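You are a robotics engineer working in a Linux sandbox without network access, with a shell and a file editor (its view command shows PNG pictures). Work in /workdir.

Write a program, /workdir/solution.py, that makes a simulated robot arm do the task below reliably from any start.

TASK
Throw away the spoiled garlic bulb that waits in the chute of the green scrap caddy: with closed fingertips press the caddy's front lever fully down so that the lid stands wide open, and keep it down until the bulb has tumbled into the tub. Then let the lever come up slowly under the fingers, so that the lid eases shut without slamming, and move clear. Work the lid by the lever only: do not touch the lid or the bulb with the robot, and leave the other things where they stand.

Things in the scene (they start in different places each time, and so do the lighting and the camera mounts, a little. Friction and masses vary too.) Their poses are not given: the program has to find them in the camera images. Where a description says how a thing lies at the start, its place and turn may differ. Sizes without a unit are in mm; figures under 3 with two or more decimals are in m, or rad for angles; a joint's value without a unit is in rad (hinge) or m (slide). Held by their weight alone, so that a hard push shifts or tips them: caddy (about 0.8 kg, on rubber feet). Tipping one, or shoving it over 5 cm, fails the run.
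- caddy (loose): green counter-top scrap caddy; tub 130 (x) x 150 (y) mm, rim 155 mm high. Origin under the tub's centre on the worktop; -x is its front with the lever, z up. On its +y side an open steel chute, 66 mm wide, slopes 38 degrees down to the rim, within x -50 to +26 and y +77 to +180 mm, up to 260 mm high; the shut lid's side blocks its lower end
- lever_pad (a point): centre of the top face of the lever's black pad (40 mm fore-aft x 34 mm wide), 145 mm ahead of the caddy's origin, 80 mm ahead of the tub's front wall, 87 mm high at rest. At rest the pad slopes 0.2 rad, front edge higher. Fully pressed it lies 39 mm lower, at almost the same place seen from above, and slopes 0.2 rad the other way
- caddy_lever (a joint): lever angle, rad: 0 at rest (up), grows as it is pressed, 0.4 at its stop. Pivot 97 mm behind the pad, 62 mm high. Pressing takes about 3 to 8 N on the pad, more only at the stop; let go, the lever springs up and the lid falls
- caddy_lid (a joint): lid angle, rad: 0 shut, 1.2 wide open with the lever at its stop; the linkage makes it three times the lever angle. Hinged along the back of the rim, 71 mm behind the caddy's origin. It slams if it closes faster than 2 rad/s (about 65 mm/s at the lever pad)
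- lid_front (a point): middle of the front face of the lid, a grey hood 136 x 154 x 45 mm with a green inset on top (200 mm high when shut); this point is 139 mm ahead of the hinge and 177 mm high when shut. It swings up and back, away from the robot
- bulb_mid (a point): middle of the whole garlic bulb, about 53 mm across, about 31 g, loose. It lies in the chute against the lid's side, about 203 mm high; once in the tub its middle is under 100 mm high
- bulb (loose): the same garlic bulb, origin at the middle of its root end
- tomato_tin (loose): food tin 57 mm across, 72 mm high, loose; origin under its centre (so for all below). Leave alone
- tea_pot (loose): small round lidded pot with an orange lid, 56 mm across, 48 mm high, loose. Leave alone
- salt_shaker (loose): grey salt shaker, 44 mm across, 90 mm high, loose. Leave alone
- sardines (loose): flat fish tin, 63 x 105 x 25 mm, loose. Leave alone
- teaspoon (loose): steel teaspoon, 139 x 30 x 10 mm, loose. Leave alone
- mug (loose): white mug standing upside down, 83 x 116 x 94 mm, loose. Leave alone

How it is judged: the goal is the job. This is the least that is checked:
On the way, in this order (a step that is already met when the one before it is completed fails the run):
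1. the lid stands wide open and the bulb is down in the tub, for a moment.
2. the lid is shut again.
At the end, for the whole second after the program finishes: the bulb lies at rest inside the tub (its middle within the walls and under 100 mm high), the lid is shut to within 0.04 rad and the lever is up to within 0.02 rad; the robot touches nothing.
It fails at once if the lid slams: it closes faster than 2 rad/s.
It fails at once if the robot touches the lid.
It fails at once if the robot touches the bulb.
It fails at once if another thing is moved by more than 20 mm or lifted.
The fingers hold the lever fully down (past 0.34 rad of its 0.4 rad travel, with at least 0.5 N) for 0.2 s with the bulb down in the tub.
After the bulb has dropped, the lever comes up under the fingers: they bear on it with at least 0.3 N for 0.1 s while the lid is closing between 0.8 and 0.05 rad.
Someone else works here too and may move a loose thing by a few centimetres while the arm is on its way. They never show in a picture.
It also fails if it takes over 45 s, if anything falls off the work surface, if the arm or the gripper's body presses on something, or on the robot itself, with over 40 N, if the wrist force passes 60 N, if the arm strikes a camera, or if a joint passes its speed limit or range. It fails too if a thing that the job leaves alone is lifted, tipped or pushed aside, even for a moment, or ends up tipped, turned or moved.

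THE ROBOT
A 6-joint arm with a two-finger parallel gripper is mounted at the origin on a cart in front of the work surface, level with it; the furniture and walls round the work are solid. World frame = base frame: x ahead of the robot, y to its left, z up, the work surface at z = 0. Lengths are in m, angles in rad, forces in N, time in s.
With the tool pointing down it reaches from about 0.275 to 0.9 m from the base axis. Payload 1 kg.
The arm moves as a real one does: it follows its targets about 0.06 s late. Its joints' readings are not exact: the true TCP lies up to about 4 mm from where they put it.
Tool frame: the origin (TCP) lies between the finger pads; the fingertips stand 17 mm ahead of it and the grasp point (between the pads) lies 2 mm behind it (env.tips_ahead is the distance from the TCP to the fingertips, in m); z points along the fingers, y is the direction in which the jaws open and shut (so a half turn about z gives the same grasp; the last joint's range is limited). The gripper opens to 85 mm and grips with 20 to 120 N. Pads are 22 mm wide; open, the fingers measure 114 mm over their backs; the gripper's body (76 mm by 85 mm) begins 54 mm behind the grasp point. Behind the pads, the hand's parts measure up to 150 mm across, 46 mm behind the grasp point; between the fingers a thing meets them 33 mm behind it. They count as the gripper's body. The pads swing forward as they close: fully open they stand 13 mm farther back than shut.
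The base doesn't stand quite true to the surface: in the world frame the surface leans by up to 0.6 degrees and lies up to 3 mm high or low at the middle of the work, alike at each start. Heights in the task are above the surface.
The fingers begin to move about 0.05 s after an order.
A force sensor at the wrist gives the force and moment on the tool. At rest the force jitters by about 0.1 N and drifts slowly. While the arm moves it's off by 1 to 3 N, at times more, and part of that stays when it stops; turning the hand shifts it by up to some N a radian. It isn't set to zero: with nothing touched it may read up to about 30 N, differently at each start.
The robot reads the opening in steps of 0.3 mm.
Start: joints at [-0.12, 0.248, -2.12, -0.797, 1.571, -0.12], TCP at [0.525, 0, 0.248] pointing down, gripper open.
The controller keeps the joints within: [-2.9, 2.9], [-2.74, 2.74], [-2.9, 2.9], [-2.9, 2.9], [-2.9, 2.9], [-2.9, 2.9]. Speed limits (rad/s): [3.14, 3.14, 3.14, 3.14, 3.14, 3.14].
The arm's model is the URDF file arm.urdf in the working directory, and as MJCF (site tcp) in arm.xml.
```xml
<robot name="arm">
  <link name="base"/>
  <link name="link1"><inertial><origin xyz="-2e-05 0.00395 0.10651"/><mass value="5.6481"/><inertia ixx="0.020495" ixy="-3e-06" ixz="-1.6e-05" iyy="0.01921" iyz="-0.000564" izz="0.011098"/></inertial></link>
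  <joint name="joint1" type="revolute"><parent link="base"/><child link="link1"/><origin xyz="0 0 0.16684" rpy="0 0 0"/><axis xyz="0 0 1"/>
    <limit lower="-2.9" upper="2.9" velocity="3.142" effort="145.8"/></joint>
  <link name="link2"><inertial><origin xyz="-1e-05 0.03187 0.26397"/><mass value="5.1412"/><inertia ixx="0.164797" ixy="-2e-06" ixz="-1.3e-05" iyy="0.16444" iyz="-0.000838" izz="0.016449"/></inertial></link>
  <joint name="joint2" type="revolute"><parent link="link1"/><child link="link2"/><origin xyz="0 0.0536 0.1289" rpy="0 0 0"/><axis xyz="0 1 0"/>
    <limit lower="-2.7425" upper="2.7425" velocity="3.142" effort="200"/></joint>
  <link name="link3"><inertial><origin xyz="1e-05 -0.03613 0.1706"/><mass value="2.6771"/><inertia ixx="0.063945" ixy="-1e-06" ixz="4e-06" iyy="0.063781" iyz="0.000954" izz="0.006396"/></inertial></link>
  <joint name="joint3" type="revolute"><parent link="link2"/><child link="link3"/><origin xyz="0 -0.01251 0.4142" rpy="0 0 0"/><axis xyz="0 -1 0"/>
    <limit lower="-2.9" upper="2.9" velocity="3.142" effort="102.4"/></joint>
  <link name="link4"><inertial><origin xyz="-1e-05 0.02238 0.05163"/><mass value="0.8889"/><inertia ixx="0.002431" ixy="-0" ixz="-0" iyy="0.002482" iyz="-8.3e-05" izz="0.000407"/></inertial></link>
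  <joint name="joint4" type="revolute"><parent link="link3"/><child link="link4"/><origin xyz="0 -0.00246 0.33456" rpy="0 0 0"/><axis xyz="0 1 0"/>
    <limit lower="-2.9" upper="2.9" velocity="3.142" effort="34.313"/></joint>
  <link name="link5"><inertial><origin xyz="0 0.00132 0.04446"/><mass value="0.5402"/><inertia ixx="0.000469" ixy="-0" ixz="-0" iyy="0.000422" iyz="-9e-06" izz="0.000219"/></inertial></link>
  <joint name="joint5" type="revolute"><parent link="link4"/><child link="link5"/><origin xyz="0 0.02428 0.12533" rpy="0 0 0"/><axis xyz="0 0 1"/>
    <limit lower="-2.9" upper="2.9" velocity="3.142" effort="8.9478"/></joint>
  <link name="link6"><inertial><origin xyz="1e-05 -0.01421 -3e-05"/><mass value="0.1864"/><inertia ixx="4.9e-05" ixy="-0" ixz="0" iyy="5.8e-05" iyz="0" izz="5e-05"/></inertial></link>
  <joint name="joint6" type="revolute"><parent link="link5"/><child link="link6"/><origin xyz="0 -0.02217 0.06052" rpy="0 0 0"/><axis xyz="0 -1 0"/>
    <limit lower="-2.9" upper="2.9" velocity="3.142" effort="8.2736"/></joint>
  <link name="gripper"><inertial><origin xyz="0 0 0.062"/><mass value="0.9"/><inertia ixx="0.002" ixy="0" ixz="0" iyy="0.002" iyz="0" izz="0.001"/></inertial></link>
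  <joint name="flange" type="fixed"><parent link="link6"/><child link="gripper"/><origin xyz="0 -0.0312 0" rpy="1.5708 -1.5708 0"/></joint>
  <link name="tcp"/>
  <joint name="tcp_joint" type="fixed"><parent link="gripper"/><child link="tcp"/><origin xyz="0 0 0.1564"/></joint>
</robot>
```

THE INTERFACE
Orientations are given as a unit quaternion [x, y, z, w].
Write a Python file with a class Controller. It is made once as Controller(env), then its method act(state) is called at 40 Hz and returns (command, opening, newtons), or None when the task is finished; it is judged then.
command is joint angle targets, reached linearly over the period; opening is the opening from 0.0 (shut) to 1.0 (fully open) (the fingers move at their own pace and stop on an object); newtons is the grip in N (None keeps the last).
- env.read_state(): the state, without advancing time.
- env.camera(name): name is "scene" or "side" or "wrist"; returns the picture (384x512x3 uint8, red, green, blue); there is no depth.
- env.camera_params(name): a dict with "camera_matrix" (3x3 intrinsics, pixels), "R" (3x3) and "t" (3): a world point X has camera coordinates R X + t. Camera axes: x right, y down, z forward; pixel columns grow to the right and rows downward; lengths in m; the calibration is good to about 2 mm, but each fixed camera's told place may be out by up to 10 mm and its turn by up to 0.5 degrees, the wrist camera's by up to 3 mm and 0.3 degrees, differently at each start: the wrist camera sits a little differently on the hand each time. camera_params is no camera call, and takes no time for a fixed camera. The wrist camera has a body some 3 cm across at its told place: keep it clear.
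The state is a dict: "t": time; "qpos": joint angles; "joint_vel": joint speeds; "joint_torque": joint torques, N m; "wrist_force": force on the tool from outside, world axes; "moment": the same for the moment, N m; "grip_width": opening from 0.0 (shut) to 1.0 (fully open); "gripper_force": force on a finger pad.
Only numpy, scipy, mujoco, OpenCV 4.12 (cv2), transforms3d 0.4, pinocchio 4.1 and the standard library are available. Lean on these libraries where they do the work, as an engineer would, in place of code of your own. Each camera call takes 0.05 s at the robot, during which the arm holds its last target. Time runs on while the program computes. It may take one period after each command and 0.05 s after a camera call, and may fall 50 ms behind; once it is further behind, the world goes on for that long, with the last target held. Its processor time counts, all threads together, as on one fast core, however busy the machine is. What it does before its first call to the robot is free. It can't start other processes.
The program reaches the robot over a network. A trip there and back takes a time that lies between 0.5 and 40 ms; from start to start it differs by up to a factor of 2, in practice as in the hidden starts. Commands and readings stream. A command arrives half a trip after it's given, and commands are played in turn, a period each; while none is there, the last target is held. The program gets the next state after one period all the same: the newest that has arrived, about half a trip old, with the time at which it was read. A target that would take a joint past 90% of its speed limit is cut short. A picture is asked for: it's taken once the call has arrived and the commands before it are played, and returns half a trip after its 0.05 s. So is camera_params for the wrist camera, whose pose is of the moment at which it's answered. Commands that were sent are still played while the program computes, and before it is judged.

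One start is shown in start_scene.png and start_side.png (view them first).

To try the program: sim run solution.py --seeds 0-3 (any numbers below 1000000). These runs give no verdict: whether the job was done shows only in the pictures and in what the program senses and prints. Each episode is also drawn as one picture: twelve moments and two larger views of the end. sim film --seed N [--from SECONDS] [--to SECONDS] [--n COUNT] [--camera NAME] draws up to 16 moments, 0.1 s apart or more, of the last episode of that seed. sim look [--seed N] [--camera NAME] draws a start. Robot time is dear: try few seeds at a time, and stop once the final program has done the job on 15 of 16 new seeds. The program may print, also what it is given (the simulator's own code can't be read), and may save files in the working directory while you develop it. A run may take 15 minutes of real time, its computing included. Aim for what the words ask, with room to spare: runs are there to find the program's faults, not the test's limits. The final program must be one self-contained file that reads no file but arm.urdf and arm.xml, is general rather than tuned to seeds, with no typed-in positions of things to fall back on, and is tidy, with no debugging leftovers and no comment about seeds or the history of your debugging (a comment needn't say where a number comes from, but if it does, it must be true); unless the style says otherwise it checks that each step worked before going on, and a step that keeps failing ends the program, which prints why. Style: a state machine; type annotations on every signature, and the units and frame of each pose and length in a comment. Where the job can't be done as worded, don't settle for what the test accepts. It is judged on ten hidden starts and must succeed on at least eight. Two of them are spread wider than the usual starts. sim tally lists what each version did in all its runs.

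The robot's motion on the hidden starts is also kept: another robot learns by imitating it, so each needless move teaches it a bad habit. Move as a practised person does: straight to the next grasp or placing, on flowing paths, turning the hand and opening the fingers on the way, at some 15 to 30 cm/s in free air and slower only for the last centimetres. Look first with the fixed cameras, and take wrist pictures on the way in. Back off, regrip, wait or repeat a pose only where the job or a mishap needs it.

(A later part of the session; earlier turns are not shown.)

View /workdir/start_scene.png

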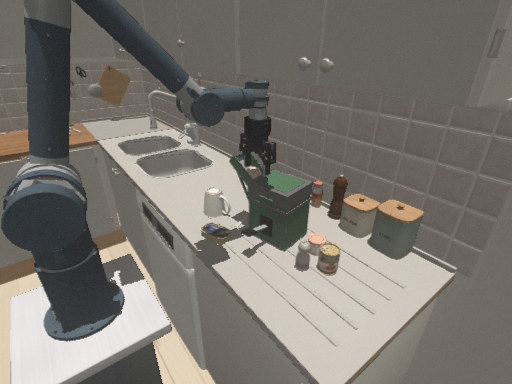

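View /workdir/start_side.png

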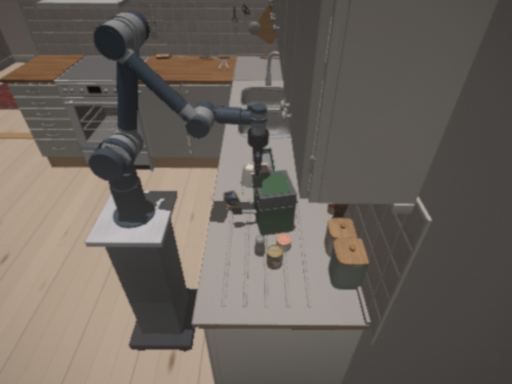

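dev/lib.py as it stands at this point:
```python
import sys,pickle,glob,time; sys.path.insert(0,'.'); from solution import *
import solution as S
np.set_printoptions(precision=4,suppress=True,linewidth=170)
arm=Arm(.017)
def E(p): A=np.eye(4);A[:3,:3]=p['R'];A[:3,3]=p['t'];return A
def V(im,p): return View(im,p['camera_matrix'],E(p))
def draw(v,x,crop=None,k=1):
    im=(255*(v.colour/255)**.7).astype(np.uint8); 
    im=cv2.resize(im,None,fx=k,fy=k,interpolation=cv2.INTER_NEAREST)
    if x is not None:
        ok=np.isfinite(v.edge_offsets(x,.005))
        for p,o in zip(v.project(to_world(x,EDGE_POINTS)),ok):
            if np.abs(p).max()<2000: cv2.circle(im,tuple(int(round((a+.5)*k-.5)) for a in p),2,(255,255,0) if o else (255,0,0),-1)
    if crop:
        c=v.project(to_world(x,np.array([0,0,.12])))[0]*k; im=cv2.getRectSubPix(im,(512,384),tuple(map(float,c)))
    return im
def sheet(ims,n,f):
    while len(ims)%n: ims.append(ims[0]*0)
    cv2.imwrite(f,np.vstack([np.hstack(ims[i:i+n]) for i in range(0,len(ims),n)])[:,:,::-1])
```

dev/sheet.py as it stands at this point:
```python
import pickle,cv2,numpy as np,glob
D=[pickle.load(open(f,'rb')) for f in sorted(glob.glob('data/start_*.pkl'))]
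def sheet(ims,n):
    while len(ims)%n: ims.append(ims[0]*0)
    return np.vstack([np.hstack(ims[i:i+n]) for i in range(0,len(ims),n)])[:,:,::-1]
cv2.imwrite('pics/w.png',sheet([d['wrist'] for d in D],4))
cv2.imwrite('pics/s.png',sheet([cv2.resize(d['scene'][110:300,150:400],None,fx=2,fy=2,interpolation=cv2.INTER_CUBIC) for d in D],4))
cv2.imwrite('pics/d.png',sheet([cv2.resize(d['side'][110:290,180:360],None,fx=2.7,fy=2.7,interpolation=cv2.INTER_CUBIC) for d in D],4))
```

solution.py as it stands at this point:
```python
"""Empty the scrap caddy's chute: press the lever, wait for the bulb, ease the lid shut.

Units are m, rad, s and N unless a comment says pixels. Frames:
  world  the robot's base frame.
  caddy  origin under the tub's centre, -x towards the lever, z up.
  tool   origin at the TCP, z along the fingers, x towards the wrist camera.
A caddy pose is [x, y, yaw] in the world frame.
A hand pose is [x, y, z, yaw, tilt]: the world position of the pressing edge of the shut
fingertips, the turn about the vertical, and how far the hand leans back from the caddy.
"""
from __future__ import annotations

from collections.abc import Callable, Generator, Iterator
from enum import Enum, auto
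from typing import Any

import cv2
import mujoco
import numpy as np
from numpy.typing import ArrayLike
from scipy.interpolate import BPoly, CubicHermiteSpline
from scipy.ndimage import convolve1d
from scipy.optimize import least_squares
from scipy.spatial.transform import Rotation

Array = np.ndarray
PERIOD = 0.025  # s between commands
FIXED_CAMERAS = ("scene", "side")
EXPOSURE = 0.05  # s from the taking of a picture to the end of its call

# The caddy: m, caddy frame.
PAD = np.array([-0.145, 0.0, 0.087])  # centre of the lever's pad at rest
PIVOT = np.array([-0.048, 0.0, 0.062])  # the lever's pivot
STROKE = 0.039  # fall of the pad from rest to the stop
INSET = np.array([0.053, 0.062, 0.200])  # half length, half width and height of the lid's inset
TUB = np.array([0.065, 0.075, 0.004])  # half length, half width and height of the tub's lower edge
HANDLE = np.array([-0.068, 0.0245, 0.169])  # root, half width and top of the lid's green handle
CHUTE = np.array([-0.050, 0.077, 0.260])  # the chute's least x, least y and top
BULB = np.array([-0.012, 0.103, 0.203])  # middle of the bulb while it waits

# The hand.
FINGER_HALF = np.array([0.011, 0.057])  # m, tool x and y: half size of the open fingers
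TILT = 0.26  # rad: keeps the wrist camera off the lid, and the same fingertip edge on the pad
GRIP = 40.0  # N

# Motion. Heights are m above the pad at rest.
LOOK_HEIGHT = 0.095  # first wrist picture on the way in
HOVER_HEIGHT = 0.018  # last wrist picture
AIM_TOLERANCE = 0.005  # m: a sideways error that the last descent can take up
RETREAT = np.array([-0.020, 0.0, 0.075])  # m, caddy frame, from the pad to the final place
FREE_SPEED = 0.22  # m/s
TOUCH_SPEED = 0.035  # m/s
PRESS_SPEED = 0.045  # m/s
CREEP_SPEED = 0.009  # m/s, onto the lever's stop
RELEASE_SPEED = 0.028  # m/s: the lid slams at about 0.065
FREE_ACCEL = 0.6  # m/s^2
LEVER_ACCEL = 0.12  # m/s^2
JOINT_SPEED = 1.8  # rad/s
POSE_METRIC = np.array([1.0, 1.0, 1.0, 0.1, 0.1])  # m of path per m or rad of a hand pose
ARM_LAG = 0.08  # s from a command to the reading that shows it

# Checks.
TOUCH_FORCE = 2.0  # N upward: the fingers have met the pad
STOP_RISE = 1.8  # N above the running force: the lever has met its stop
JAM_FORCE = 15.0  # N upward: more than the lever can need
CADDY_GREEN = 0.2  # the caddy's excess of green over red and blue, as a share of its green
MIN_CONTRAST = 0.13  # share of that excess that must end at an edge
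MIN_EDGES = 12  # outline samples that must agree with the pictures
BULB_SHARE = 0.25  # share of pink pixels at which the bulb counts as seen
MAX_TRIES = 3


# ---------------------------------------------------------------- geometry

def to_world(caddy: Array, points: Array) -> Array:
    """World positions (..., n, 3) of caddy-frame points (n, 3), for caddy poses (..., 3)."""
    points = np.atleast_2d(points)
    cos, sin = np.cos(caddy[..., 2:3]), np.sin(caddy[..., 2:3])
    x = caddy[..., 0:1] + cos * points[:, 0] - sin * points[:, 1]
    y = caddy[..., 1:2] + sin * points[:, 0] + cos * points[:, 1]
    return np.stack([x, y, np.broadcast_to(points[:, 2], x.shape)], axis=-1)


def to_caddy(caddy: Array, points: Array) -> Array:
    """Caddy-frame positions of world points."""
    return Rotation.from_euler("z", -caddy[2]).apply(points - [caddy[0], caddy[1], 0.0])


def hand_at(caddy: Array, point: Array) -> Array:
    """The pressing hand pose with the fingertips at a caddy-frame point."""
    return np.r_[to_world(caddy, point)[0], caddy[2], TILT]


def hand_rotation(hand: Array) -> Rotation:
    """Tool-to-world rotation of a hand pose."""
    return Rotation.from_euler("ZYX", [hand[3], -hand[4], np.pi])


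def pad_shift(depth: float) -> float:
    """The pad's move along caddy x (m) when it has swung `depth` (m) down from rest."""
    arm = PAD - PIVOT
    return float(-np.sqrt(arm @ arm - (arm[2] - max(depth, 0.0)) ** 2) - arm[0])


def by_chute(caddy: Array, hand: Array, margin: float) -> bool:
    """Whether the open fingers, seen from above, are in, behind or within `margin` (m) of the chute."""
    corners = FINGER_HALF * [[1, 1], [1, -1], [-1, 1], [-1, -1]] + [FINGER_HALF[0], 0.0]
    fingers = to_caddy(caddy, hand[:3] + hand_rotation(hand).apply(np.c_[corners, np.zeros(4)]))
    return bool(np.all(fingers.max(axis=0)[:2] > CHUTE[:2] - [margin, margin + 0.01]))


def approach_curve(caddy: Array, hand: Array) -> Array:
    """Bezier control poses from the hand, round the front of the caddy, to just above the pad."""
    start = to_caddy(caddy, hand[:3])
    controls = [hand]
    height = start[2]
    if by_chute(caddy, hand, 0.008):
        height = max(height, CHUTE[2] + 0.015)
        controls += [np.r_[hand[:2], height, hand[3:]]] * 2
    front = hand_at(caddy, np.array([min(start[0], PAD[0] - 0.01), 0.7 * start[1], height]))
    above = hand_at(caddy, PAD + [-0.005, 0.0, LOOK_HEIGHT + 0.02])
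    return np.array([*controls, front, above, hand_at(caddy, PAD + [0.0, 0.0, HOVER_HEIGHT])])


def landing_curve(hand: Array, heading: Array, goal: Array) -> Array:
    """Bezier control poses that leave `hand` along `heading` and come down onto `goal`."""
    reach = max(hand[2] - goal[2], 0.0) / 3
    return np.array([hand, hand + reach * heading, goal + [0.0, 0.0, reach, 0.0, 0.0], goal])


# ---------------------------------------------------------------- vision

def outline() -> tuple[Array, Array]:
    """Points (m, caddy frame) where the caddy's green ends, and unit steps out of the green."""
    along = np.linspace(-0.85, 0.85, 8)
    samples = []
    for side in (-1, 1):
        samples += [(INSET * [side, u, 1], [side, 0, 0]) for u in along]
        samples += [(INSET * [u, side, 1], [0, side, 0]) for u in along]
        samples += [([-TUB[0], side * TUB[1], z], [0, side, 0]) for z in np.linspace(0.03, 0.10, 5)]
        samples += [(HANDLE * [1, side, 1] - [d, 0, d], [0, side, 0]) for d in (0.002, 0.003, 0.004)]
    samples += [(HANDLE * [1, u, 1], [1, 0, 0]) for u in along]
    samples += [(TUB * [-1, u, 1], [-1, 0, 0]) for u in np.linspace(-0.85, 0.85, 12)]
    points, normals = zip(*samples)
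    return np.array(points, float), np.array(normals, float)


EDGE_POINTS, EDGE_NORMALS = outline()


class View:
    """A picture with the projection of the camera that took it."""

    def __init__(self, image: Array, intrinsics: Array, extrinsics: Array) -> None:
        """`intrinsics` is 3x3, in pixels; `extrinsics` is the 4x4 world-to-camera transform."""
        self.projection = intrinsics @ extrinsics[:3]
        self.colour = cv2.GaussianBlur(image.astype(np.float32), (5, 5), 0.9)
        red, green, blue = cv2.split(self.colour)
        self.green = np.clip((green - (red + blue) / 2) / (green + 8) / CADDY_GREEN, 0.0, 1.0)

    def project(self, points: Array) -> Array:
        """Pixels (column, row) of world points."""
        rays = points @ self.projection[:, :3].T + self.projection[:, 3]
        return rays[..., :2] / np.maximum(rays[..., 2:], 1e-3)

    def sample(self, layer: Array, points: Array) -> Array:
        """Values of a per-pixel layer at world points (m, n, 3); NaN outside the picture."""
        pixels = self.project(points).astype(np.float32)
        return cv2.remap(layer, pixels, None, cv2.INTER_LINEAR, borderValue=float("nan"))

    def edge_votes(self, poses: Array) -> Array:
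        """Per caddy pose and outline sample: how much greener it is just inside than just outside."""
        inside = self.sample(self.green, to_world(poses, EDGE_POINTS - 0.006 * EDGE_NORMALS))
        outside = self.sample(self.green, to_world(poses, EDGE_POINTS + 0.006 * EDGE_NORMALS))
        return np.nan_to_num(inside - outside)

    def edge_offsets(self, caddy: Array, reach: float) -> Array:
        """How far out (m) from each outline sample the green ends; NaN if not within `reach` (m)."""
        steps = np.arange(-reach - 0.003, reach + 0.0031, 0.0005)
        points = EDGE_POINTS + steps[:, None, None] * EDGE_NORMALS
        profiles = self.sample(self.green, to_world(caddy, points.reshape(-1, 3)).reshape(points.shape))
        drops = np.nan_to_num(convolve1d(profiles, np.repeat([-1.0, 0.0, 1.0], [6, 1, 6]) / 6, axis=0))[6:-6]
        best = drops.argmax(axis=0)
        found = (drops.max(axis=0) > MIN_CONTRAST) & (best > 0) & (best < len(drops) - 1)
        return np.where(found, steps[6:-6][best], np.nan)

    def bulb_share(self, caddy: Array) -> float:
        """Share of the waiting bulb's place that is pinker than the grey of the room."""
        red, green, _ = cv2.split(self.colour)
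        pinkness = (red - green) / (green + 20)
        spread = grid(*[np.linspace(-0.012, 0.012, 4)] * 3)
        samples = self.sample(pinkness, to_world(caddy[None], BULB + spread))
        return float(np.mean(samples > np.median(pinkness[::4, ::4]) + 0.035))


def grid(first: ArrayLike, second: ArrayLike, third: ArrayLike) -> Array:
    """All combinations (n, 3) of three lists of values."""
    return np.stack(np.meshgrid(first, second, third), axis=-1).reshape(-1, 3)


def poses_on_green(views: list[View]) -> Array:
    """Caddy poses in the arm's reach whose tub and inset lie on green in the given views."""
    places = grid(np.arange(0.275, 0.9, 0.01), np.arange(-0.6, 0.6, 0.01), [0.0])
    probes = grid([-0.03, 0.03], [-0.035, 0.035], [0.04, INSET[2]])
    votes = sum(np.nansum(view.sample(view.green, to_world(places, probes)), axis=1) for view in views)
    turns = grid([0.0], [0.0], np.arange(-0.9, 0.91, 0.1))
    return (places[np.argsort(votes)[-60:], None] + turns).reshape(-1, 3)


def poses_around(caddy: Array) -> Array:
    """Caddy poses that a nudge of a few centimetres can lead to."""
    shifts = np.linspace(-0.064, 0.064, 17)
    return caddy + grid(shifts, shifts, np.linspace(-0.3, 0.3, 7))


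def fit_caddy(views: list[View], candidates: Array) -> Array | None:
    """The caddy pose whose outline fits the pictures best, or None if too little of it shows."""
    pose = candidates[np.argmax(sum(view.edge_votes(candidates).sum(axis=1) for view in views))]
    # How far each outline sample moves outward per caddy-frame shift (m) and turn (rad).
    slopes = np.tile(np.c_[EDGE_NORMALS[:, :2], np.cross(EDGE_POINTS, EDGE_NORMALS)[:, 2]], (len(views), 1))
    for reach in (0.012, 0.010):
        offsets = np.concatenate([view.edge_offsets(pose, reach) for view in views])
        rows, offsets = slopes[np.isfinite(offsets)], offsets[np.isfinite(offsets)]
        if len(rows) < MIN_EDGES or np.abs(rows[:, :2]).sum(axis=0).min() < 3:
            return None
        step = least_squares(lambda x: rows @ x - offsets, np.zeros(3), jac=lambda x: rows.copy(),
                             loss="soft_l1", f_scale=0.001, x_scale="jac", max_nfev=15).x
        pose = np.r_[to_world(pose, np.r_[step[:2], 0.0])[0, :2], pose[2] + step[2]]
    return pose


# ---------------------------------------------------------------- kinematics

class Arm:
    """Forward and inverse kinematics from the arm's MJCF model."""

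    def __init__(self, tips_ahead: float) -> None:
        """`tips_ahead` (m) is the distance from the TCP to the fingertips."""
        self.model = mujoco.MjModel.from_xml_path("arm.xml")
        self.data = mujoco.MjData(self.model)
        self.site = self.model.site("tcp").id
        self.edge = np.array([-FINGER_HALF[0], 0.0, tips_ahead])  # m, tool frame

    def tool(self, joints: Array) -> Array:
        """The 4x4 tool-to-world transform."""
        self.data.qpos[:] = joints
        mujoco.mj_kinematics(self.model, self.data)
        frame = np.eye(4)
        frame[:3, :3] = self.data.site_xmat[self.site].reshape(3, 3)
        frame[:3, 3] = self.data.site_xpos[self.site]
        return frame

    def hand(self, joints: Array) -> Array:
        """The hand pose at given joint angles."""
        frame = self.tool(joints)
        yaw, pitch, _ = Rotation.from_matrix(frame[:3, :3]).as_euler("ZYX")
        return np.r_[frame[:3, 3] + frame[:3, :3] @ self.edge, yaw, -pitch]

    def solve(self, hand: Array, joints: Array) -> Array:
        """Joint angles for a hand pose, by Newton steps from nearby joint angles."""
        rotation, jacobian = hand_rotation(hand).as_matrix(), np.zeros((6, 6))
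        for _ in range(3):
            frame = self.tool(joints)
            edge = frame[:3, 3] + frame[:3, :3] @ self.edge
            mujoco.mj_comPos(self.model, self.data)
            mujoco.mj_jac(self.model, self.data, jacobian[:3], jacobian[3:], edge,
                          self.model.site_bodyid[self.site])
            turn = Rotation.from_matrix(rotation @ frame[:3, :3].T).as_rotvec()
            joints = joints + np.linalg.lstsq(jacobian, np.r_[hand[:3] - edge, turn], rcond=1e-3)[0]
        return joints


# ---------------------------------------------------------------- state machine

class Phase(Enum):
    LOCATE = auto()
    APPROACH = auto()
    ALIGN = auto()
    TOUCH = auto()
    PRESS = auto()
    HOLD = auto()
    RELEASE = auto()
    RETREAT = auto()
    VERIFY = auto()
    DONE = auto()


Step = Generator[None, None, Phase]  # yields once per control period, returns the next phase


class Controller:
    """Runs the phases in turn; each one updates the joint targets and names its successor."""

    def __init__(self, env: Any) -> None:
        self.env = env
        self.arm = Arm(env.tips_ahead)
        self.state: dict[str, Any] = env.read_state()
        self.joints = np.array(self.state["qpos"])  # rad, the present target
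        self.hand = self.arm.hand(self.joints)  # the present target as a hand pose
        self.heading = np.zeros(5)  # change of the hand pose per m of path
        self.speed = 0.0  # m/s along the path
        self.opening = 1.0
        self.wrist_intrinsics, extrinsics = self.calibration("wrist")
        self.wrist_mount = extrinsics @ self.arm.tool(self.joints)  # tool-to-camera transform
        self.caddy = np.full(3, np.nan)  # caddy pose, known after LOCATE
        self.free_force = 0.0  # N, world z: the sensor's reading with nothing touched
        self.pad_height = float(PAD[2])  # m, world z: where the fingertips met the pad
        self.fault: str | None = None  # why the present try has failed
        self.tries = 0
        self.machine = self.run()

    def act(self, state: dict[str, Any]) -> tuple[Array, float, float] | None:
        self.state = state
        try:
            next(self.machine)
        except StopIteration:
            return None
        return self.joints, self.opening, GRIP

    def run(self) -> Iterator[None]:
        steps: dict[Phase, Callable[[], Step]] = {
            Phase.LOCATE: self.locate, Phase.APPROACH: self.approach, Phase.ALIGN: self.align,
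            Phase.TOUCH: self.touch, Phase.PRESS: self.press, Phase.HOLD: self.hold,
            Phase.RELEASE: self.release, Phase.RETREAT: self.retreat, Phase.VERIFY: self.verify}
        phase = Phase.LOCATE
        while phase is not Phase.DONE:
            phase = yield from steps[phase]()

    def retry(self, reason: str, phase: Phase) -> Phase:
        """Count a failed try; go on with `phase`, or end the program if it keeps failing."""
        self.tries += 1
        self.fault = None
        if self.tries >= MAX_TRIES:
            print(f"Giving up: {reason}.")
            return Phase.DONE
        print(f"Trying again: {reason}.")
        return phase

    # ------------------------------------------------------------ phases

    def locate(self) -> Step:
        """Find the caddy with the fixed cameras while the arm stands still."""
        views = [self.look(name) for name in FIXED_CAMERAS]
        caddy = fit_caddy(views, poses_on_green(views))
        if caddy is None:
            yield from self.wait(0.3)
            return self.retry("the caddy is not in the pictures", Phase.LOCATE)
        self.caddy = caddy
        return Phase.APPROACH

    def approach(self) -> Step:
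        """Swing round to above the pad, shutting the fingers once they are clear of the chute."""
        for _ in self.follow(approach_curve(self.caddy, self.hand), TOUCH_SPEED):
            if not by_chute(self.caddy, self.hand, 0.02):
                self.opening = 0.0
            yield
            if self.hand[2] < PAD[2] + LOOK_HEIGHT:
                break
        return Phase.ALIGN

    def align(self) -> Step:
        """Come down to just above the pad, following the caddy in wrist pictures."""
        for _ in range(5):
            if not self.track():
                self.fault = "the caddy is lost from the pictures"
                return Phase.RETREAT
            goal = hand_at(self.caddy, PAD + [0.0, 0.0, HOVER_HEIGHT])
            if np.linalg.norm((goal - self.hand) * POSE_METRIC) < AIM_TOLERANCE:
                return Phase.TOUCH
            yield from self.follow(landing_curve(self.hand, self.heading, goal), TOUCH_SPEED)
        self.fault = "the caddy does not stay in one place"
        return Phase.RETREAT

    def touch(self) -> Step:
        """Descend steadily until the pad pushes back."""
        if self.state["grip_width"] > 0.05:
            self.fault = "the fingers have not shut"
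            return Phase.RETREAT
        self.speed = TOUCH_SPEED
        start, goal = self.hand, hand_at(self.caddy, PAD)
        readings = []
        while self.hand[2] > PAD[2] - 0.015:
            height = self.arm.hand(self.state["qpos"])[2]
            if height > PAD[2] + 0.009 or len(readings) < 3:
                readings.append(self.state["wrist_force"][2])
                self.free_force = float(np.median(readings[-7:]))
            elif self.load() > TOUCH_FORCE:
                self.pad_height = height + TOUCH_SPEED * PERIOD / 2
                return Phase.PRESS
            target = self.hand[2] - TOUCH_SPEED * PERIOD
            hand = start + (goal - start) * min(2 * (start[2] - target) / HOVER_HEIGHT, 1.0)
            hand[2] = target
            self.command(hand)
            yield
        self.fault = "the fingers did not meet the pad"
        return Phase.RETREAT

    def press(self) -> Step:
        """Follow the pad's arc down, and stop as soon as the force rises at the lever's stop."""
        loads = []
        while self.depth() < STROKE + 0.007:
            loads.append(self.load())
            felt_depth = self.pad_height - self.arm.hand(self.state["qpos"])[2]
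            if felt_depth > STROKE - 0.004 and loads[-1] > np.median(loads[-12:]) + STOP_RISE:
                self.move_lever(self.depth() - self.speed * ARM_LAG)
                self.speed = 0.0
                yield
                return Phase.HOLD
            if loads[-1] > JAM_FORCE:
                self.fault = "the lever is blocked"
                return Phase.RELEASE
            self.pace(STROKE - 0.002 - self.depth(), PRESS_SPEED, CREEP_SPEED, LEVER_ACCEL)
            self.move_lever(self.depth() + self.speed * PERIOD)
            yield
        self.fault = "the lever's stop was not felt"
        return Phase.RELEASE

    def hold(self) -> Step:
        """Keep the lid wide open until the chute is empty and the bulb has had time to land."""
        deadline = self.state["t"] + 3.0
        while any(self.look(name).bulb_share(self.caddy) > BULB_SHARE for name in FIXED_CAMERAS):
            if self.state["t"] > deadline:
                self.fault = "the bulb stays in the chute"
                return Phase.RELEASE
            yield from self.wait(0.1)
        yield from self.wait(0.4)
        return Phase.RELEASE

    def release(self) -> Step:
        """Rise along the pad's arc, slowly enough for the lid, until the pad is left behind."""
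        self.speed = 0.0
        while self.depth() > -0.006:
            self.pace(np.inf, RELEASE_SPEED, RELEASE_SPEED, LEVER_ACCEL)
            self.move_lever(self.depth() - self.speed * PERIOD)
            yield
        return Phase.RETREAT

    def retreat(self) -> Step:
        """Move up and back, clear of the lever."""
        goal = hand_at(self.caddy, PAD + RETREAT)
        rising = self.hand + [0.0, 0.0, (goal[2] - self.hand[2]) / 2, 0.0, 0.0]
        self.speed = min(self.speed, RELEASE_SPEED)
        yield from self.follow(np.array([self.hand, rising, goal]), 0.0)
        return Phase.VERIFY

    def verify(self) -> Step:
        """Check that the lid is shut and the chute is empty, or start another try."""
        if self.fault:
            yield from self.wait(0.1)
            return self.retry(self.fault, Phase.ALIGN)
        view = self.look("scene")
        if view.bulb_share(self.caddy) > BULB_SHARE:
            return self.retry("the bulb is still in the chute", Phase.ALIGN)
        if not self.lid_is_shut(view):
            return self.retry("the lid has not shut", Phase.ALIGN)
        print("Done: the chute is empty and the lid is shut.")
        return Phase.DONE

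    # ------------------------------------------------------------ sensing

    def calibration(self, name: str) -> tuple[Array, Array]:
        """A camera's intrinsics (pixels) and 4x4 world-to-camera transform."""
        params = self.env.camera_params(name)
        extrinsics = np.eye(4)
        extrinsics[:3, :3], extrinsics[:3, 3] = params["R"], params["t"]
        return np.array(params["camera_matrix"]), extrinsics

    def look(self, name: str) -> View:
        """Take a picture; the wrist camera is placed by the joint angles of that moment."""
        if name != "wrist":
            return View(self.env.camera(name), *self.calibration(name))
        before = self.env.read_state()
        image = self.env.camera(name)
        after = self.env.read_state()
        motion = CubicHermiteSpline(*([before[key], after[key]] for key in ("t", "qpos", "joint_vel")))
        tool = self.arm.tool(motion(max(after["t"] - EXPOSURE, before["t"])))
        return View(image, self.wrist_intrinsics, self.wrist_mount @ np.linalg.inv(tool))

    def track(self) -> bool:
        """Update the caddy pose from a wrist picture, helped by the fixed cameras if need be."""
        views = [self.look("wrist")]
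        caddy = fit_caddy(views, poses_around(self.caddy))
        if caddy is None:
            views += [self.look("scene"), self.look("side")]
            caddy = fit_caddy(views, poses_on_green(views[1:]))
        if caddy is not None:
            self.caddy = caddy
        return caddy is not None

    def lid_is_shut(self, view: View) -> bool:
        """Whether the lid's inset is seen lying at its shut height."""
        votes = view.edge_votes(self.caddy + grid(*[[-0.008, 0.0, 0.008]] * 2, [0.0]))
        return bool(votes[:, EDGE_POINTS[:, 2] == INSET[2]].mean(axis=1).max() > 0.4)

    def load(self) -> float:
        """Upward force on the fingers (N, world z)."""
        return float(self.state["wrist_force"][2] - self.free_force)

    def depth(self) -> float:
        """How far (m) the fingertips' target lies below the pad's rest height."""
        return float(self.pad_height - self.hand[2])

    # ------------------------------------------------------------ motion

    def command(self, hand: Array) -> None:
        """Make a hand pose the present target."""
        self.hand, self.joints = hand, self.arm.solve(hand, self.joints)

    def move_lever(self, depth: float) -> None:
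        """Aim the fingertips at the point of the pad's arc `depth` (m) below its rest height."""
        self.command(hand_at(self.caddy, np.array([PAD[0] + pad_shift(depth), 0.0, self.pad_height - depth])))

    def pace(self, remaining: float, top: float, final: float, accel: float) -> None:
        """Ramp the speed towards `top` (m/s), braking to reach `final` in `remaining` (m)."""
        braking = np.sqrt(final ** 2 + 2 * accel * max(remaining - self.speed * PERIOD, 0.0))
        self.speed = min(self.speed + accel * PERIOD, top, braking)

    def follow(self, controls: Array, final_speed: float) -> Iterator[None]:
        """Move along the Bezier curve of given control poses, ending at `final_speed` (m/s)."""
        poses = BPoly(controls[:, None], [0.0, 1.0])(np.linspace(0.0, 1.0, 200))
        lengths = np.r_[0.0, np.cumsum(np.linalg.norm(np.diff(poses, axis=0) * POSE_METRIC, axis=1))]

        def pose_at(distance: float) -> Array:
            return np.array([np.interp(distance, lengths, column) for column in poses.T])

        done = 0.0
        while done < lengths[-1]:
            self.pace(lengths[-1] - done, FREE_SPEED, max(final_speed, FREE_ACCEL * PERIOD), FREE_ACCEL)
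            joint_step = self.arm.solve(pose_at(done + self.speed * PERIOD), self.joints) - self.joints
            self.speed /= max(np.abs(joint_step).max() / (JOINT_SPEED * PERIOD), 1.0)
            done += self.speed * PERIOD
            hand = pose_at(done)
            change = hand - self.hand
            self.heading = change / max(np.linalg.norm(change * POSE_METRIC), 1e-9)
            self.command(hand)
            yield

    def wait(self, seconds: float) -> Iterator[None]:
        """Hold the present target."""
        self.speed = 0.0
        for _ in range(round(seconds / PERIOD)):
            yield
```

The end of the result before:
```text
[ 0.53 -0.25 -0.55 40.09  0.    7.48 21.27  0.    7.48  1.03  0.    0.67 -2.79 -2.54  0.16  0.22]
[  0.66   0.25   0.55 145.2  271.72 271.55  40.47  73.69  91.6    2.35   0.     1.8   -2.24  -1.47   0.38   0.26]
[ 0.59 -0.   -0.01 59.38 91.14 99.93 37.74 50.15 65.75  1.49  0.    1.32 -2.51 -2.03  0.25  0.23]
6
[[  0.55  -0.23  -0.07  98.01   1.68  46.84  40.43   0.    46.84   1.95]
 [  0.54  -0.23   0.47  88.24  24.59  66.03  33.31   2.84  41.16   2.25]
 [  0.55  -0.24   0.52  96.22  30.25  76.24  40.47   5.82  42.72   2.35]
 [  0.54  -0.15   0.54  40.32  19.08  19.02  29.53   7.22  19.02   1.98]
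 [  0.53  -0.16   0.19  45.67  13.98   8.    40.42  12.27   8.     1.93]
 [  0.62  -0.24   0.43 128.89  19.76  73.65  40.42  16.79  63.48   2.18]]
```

```bash
cd /workdir; sed -i 's/CHUTE\[2\] + 0.015/CHUTE[2] + 0.025/; s/0.7 \* start\[1\]/0.85 * start[1]/' solution.py; python dev/clear.py
cat > dev/logger.py <<'E'

import pickle as _p, os as _o
_Base=Controller
class Controller(_Base):
    def __init__(s,env):
        s.L=[];s.P=[];s.ph='';s.ev=[]
        super().__init__(env)
        for n in 'locate approach align touch press hold release retreat verify'.split():
            def w(f=getattr(s,n),n=n):
                s.ph=n; s.ev.append('%s@%.2f'%(n,s.env.read_state()['t'])); return f()
            setattr(s,n,w)
    def look(s,n):
        v=super().look(n); s.P.append((n,s.ph,s.state['t'],v.colour.astype(np.uint8),v.projection,s.caddy.copy())); return v
    def track(s):
        o=s.caddy.copy(); r=super().track(); s.ev.append('trk%s'%((s.caddy-o)*1000).round(0)); return r
    def act(s,st):
        r=super().act(st); s.L.append((s.ph,st,s.hand.copy(),s.free_force))
        if r is None:
            print(' '.join(s.ev)); print('caddy',s.caddy.round(3),'pad',round(s.pad_height,4))
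            _p.dump((s.caddy,s.pad_height,s.L,s.P),open('data/r_%.3f_%.3f.pkl'%tuple(s.caddy[:2]),'wb'))
        return r
E
cat > dev/go.sh <<'E'
cat solution.py dev/logger.py > dev/logged.py; sim run dev/logged.py --seeds $1
E
sh dev/go.sh 0,3,9
```

```text
[ 0.53 -0.25 -0.55 40.09  0.    7.48 21.36  0.    7.48  1.03  0.    0.68 -2.79 -2.54  0.16  0.22]
[  0.66   0.25   0.55 145.2  271.72 271.55  40.47  73.69  91.61   2.43   0.     1.8   -2.26  -1.47   0.38   0.26]
[ 0.59 -0.   -0.01 59.38 91.14 99.93 38.08 50.25 65.92  1.51  0.    1.33 -2.51 -2.03  0.25  0.23]
4
[[ 0.55 -0.23 -0.07 98.01  1.68 46.84 40.44  0.   46.84  2.  ]
 [ 0.54 -0.15  0.54 40.32 19.08 19.02 30.34 11.17 19.02  2.02]
 [ 0.54 -0.23  0.47 88.24 24.59 66.03 35.17 11.72 48.76  2.33]
 [ 0.55 -0.24  0.52 96.22 30.25 76.24 40.44 15.89 50.86  2.43]]
seed 0: ran (7.58 s)
  peaks (forces smoothed over 0.04 s; joint_speed as a share of its limit): {'wrist_N': 7.89, 'joint_speed': 0.58}
  printed:
    Done: the chute is empty and the lid is shut.
    locate@0.01 approach@0.14 align@0.69 trk[-8. -2. 10.] trk[-1. -0.  3.] touch@1.35 press@1.95 hold@3.25 release@3.78 retreat@5.53 verify@6.21
    caddy [ 0.624 -0.095 -0.344] pad 0.0866
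seed 3: ran (8.02 s)
  peaks (forces smoothed over 0.04 s; joint_speed as a share of its limit): {'wrist_N': 8.63, 'joint_speed': 0.46}
  printed:
    Done: the chute is empty and the lid is shut.
    locate@0.01 approach@0.15 align@1.20 trk[ 1.  2. 85.] trk[-0. -0.  1.] touch@1.89 press@2.52 hold@3.72 release@4.26 retreat@5.96 verify@6.63
    caddy [ 0.574 -0.076  0.083] pad 0.086
seed 9: ran (8.33 s)
  peaks (forces smoothed over 0.04 s; joint_speed as a share of its limit): {'wrist_N': 7.45, 'joint_speed': 0.27}
  printed:
    Done: the chute is empty and the lid is shut.
    locate@0.01 approach@0.13 align@1.46 trk[ 1. -9. 21.] trk[-0.  1. -1.] touch@2.16 press@2.78 hold@4.03 release@4.57 retreat@6.29 verify@6.97
    caddy [ 0.582 -0.167  0.243] pad 0.0855
seed 0 drawn, picture: /workdir/pics/film_16_0.png
seed 3 drawn, picture: /workdir/pics/film_16_3.png
seed 9 drawn, picture: /workdir/pics/film_16_9.png
3 run
```

```bash
cd /workdir; cat > dev/rep.py <<'E'
from lib import *
import os
n=int(sys.argv[1]); fs=sorted(glob.glob('data/r_*.pkl'),key=os.path.getmtime)[-n:]
def mk(p):
    v=View(p[3],np.eye(3),np.eye(4)); v.projection=p[4]; return v
ims=[];plots=[]
for f in fs:
    x,ph,L,P=pickle.load(open(f,'rb'))
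    W=[p for p in P if p[0]=='wrist']; Sc=[p for p in P if p[0]=='scene']
    a,b=mk(Sc[0]),mk(Sc[-1])
    d=np.clip(128+3*(b.colour-a.colour),0,255); vd=mk(Sc[0]); vd.colour=d
    ims+=[draw(mk(W[0]),W[1][5]),draw(mk(W[-1]),x),draw(mk(Sc[1]),x,1,2),cv2.getRectSubPix(cv2.resize(d.astype(np.uint8),None,fx=3,fy=3),(512,384),tuple(map(float,3*a.project(to_world(x,np.array([0,0,.12])))[0])))]
    im=np.full((300,1000,3),255,np.uint8); T=np.array([l[1]['t'] for l in L]); F=np.array([l[1]['wrist_force'] for l in L]); F=F-np.median(F[-3:],0)
    H=np.array([arm.hand(l[1]['qpos']) for l in L]); vel=np.linalg.norm(np.diff(H[:,:3],axis=0),axis=1)/np.maximum(np.diff(T),1e-3)
    for k in range(-4,11,2): cv2.line(im,(0,200-k*18),(1000,200-k*18),(220,)*3 if k else (120,)*3)
    for y,c in((F[:,2]*18,(0,0,255)),(F[:,0]*18,(255,0,0)),(H[:,2]*700,(0,0,0)),(np.r_[0,vel]*700,(0,160,0))):
        cv2.polylines(im,[np.c_[T*135,200-y].astype(np.int32)],False,c,1,cv2.LINE_AA)
    cv2.putText(im,f[7:-4],(700,20),0,.6,(0,0,0)); plots.append(im)
    ix=lambda s:[i for i,l in enumerate(L) if l[0]==s]
    ld=np.array([l[1]['wrist_force'][2]-l[3] for l in L]); h=ix('hold'); r=ix('release')
    if h: print(f[7:-4],'pad %.1f travel %.1f'%(ph*1e3,(ph-H[h[-1],2])*1e3),'hold F',ld[h].mean().round(1),'pk',ld[ix('press')[-8:]+h].max().round(1),'press pk',ld[ix('press')[:12]].max().round(1),'rel min',ld[r[8:-14]].min().round(1),'rel vmax %.0f'%(1e3*((H[r,2][2:]-H[r,2][:-2])/(T[r][2:]-T[r][:-2])).max()),'bulb',[round(mk(p).bulb_share(x),2) for p in P if p[0]!='wrist'],'lid %.2f'%(b.edge_votes(x+grid(*[[-.008,0,.008]]*2,[0]))[:,EDGE_POINTS[:,2]==INSET[2]].mean(1).max()))
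sheet(ims,4,'pics/w.png'); sheet(plots,2,'pics/s.png')
E
python dev/rep.py 3
```

View /workdir/pics/w.png

View /workdir/pics/s.png

```text
0.624_-0.095 pad 86.6 travel 39.5 hold F 5.3 pk 5.5 press pk 7.2 rel min 0.2 rel vmax 38 bulb [0.7, 0.92, 0.0, 0.0, 0.0] lid 0.53
0.574_-0.076 pad 86.0 travel 38.6 hold F 5.8 pk 6.0 press pk 7.2 rel min 0.9 rel vmax 37 bulb [0.73, 0.91, 0.0, 0.0, 0.0] lid 0.71
0.582_-0.167 pad 85.5 travel 39.1 hold F 5.1 pk 5.3 press pk 7.4 rel min 1.2 rel vmax 39 bulb [0.72, 0.86, 0.0, 0.0, 0.0] lid 0.60
```

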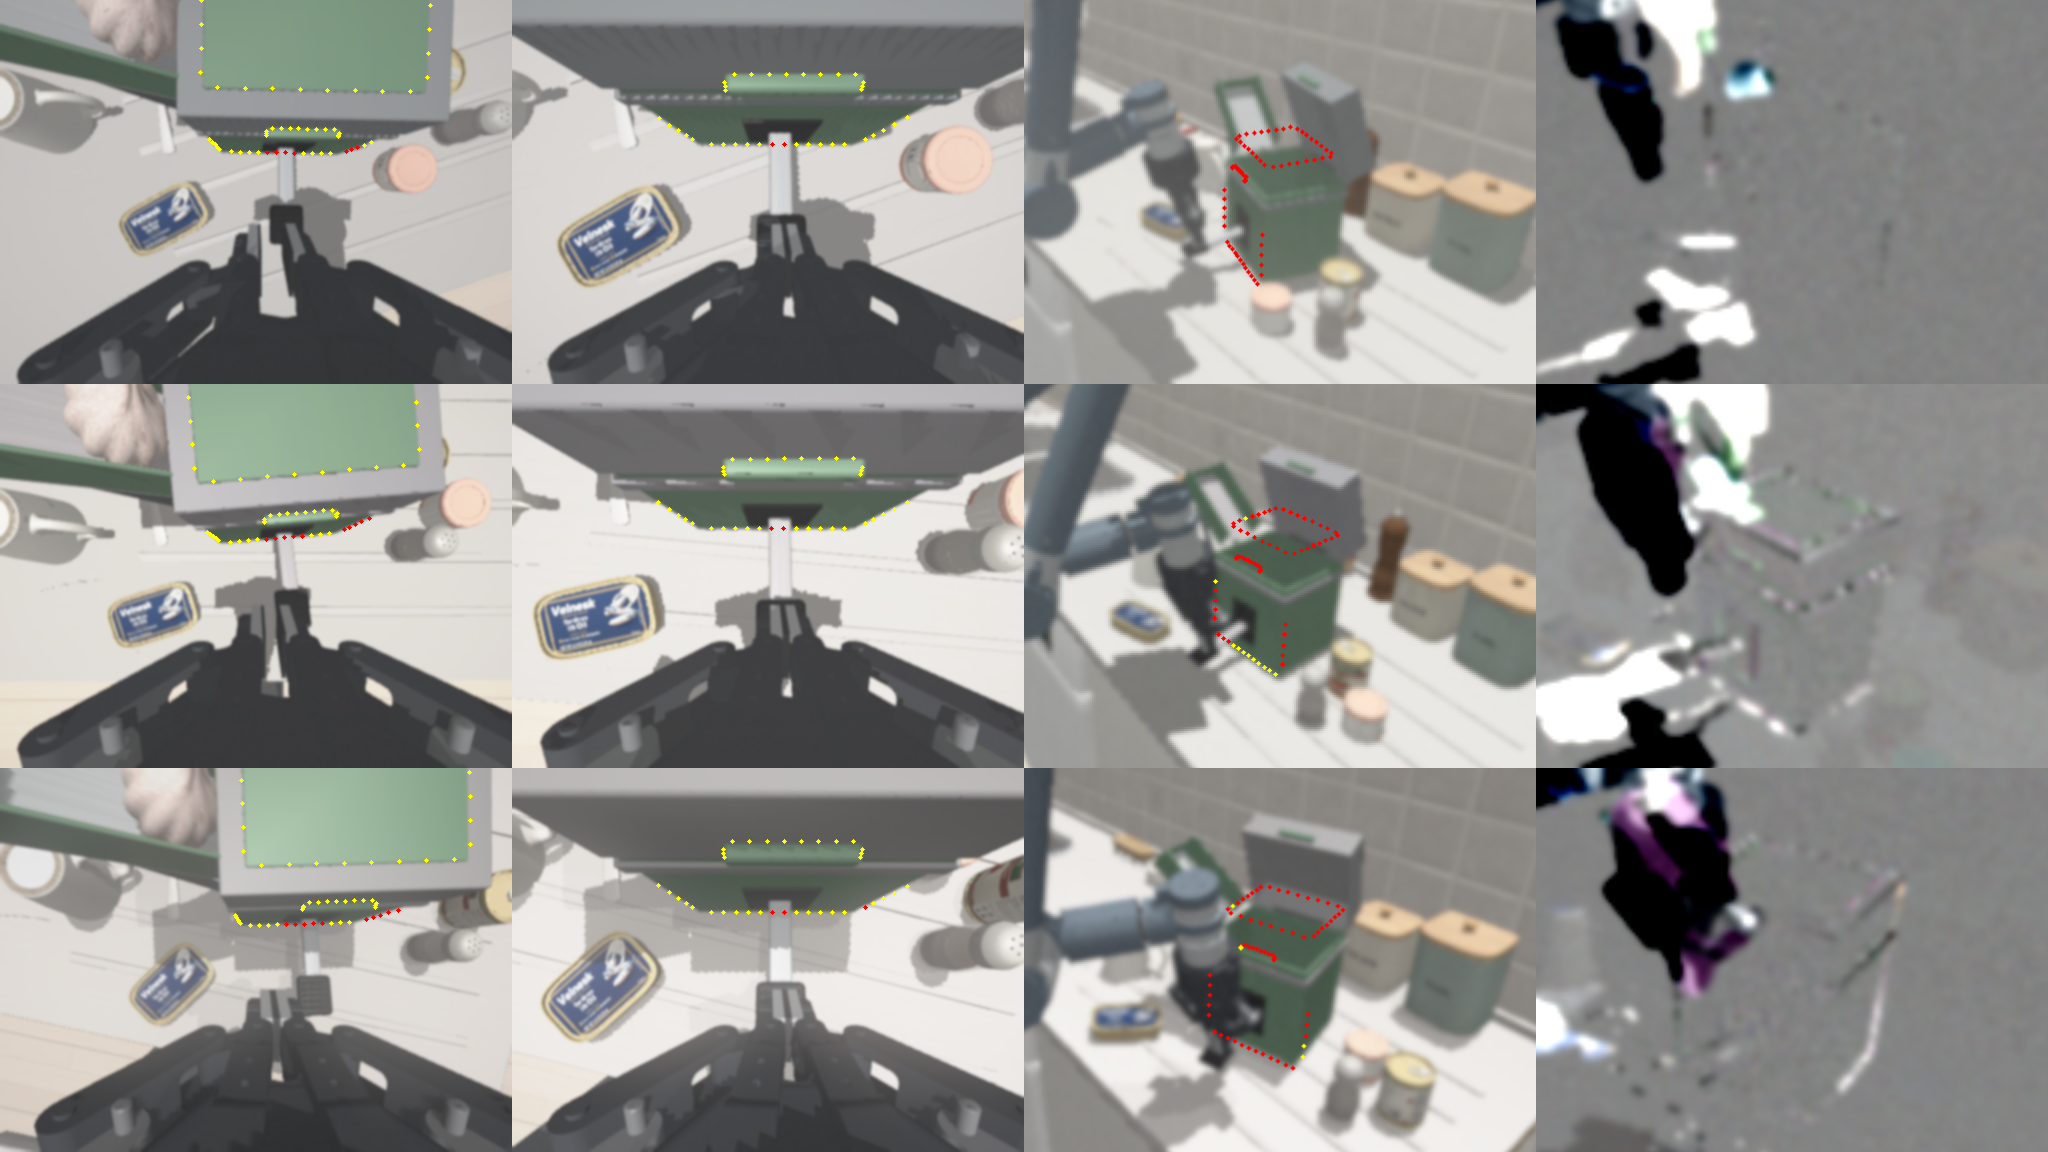

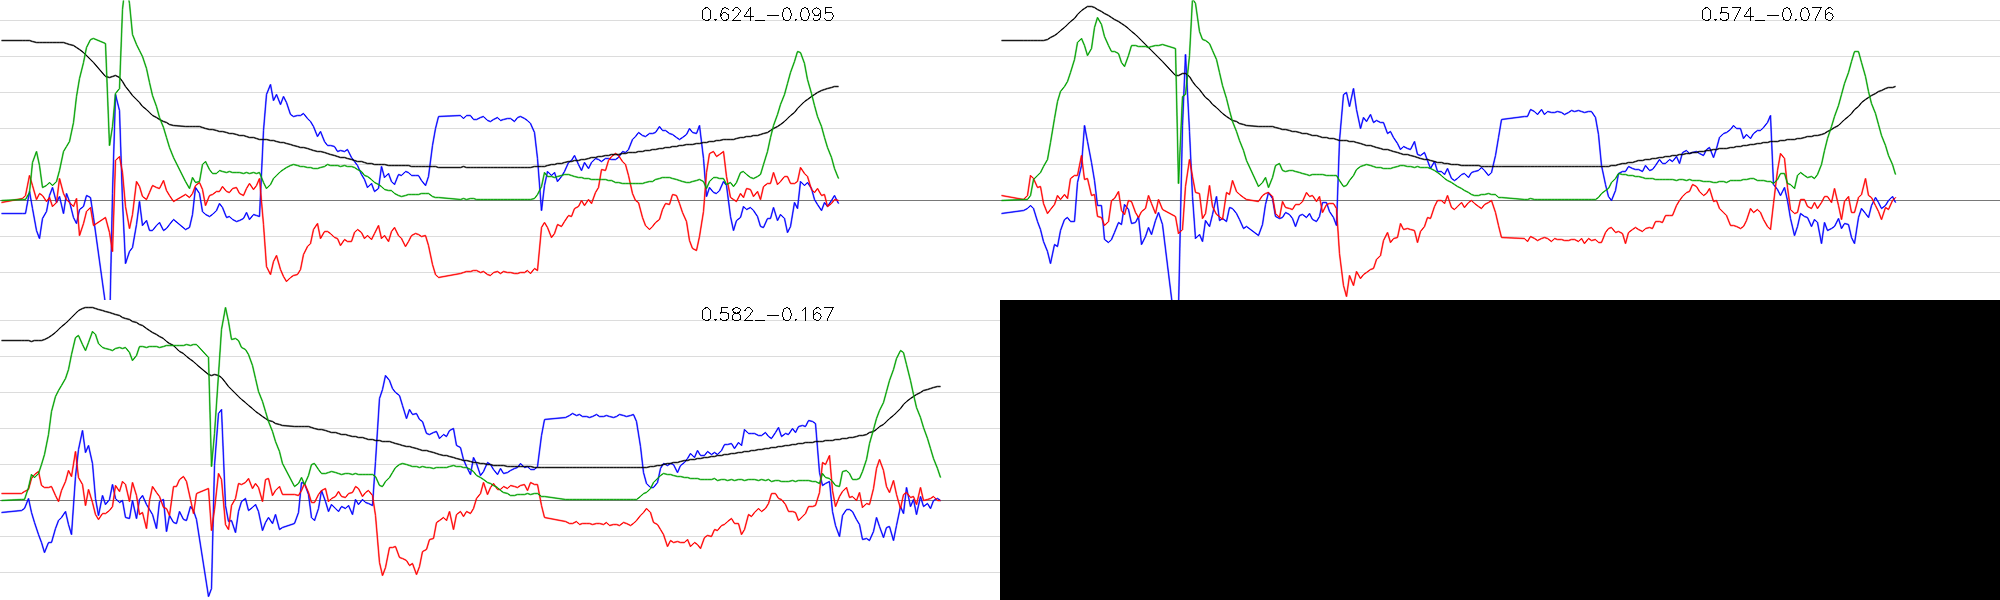

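```bash
cd /workdir; sim film --seed 3 --from 0.0 --to 1.1 --n 12 --camera wrist; python - <<'E'
import sys; sys.path.insert(0,'dev')
from lib import *
np.set_printoptions(precision=1)
x,ph,L,P=pickle.load(open('data/r_0.574_-0.076.pkl','rb'))
for l in L[:30]:
    h=arm.hand(l[1]['qpos']); print('%.2f'%l[1]['t'],to_caddy(x,l[2][:3])*1e3,to_caddy(x,h[:3])*1e3,h[3:]*1e3,l[1]['wrist_force']-L[0][1]['wrist_force'],l[1]['moment']*100,round(l[1]['grip_width'],2))
E
```

View /workdir/pics/film_16_3.png

```text
picture: /workdir/pics/part_1_3.png
0.01 [-57.3  81.2 228.2] [-57.3  81.2 227.8] [ -0.2 -11.2] [0. 0. 0.] [ 0.2 -1.9  0.1] 1.0
0.17 [-57.3  81.2 229. ] [-57.3  81.2 227.9] [ -0.2 -11.2] [-0.2 -0.2  0.1] [-0.1 -1.5  1.1] 1.0
0.20 [-57.3  81.2 230.1] [-57.3  81.2 227.8] [ -0.3 -11.2] [ 0.1 -0.4  0.3] [-0.5 -3.9  0.9] 1.0
0.23 [-57.3  81.2 231.6] [-57.4  81.3 227.8] [ -0.5 -11.5] [ 1.1 -0.5  0.5] [ -1.9 -15.8  -2.8] 1.0
0.25 [-57.3  81.2 233.5] [-58.1  81.5 227.6] [ -0.9 -13.2] [1.  0.1 0.3] [  5.  -29.9  -4.3] 1.0
0.28 [-57.3  81.2 235.7] [-59.   81.6 227.6] [ -0.6 -15.9] [ 0.4  0.4 -0.5] [  4.1 -21.3  -5. ] 1.0
0.30 [-57.3  81.2 238.3] [-59.9  81.9 227.8] [ -0.5 -18.4] [ 0.5  0.5 -0.9] [  7.1 -17.3  -3.5] 1.0
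0.33 [-57.4  81.2 241.3] [-60.9  82.1 228.4] [ -0.3 -21.1] [-0.4  0.2 -1.5] [ 7.3 -7.5 -1.6] 1.0
0.35 [-57.5  81.2 244.7] [-61.6  82.4 229.6] [ -0.2 -23.4] [-1.   0.5 -2.1] [12.9  1.3 -0.1] 1.0
0.38 [-57.8  81.2 248.4] [-61.8  82.8 231.6] [  0.  -24.2] [-0.8  1.7 -2.8] [29.6  2.8  0.7] 1.0
0.40 [-58.2  81.2 252.5] [-61.6  82.8 234.5] [  0.3 -23.4] [-0.5  1.6 -1.7] [28.7  0.4  0.9] 1.0
0.42 [-59.   81.1 257. ] [-61.3  82.6 238.1] [  0.  -21.8] [ 0.   1.8 -1.8] [27.9 -2.1 -0.5] 1.0
0.45 [-60.5  80.9 261.6] [-61.1  82.4 241.9] [ -0.1 -19.9] [-0.2  0.4 -0.9] [23.  -2.7  0. ] 1.0
0.47 [-62.9  80.5 266.1] [-61.   82.5 246. ] [  0. -18.] [ 0.1 -0.7 -0.3] [24.4 -5.7  0.8] 1.0
0.50 [-66.7  79.9 269.9] [-61.4  82.7 250.2] [  0.7 -15.8] [-0.2  0.  -0.2] [28.6 -8.4 -0. ] 1.0
0.53 [-71.3  78.8 272.3] [-62.1  82.7 254.7] [  1.2 -12.3] [ 1.   1.1 -0.5] [30.  -9.9 -0.2] 1.0
0.55 [-76.4  77.6 273.3] [-63.4  82.3 259.5] [ 1.6 -6.3] [ 1.1  2.4 -0.4] [31.9 -8.8  1.8] 1.0
0.57 [-81.4  76.1 273.2] [-64.8  81.5 264.9] [1.9 4.6] [1.1 2.6 1.7] [ 31.7 -16.7   1.2] 1.0
0.60 [-86.4  74.4 272.4] [-67.2  80.6 270.1] [ 2.1 19. ] [2.2 2.9 2.7] [ 30.1 -17.8   2.5] 1.0
0.62 [-91.2  72.6 271. ] [-70.8  79.4 274.1] [ 2.3 36.2] [0.9 1.8 4.9] [27.5 -8.1  0.7] 1.0
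0.65 [-95.8  70.7 269.1] [-75.4  78.3 276.2] [ 2.5 53. ] [1. 2. 4.] [30.1 -2.1  0.8] 1.0
0.68 [-100.1   68.6  266.7] [-80.7  76.9 276.3] [ 2.5 67.5] [0.  2.8 2.8] [32.2  0.9 -0.6] 1.0
0.70 [-104.3   66.5  264.1] [-86.4  75.3 274.8] [ 2.2 79.7] [0.1 2.2 1.8] [28.7  7.3  0.3] 0.99
0.72 [-108.2   64.4  261.2] [-92.2  73.6 272.4] [ 1.8 90.5] [-1.1  2.6  0.4] [27.8 13.8 -0.5] 0.96
0.75 [-111.9   62.1  257.9] [-97.6  71.9 269.6] [  1.5 101.4] [-1.2  1.5  0.5] [28.7 16.8  0.4] 0.92
0.78 [-115.4   59.9  254.5] [-102.3   70.   266.8] [  1.3 112.9] [-1.7  0.9 -1.4] [30.4 17.2  0.6] 0.88
0.80 [-118.7   57.5  250.9] [-106.6   67.8  264. ] [  1.  124.7] [-1.4  2.  -1.6] [27.8 14.1  0.5] 0.84
0.82 [-121.8   55.2  247. ] [-110.4   65.6  261.1] [  0.8 136.4] [-0.2  2.9 -1.4] [25.3 16.   0.4] 0.8
0.85 [-124.6   52.9  243. ] [-114.    63.3  257.9] [  0.5 147.5] [-0.2  4.  -1.1] [26.8 14.7  0.7] 0.76
0.88 [-127.2   50.5  238.9] [-117.5   60.9  254.9] [  0.2 158.5] [ 0.2  2.1 -0.5] [24.5 18.7 -1.5] 0.72
```

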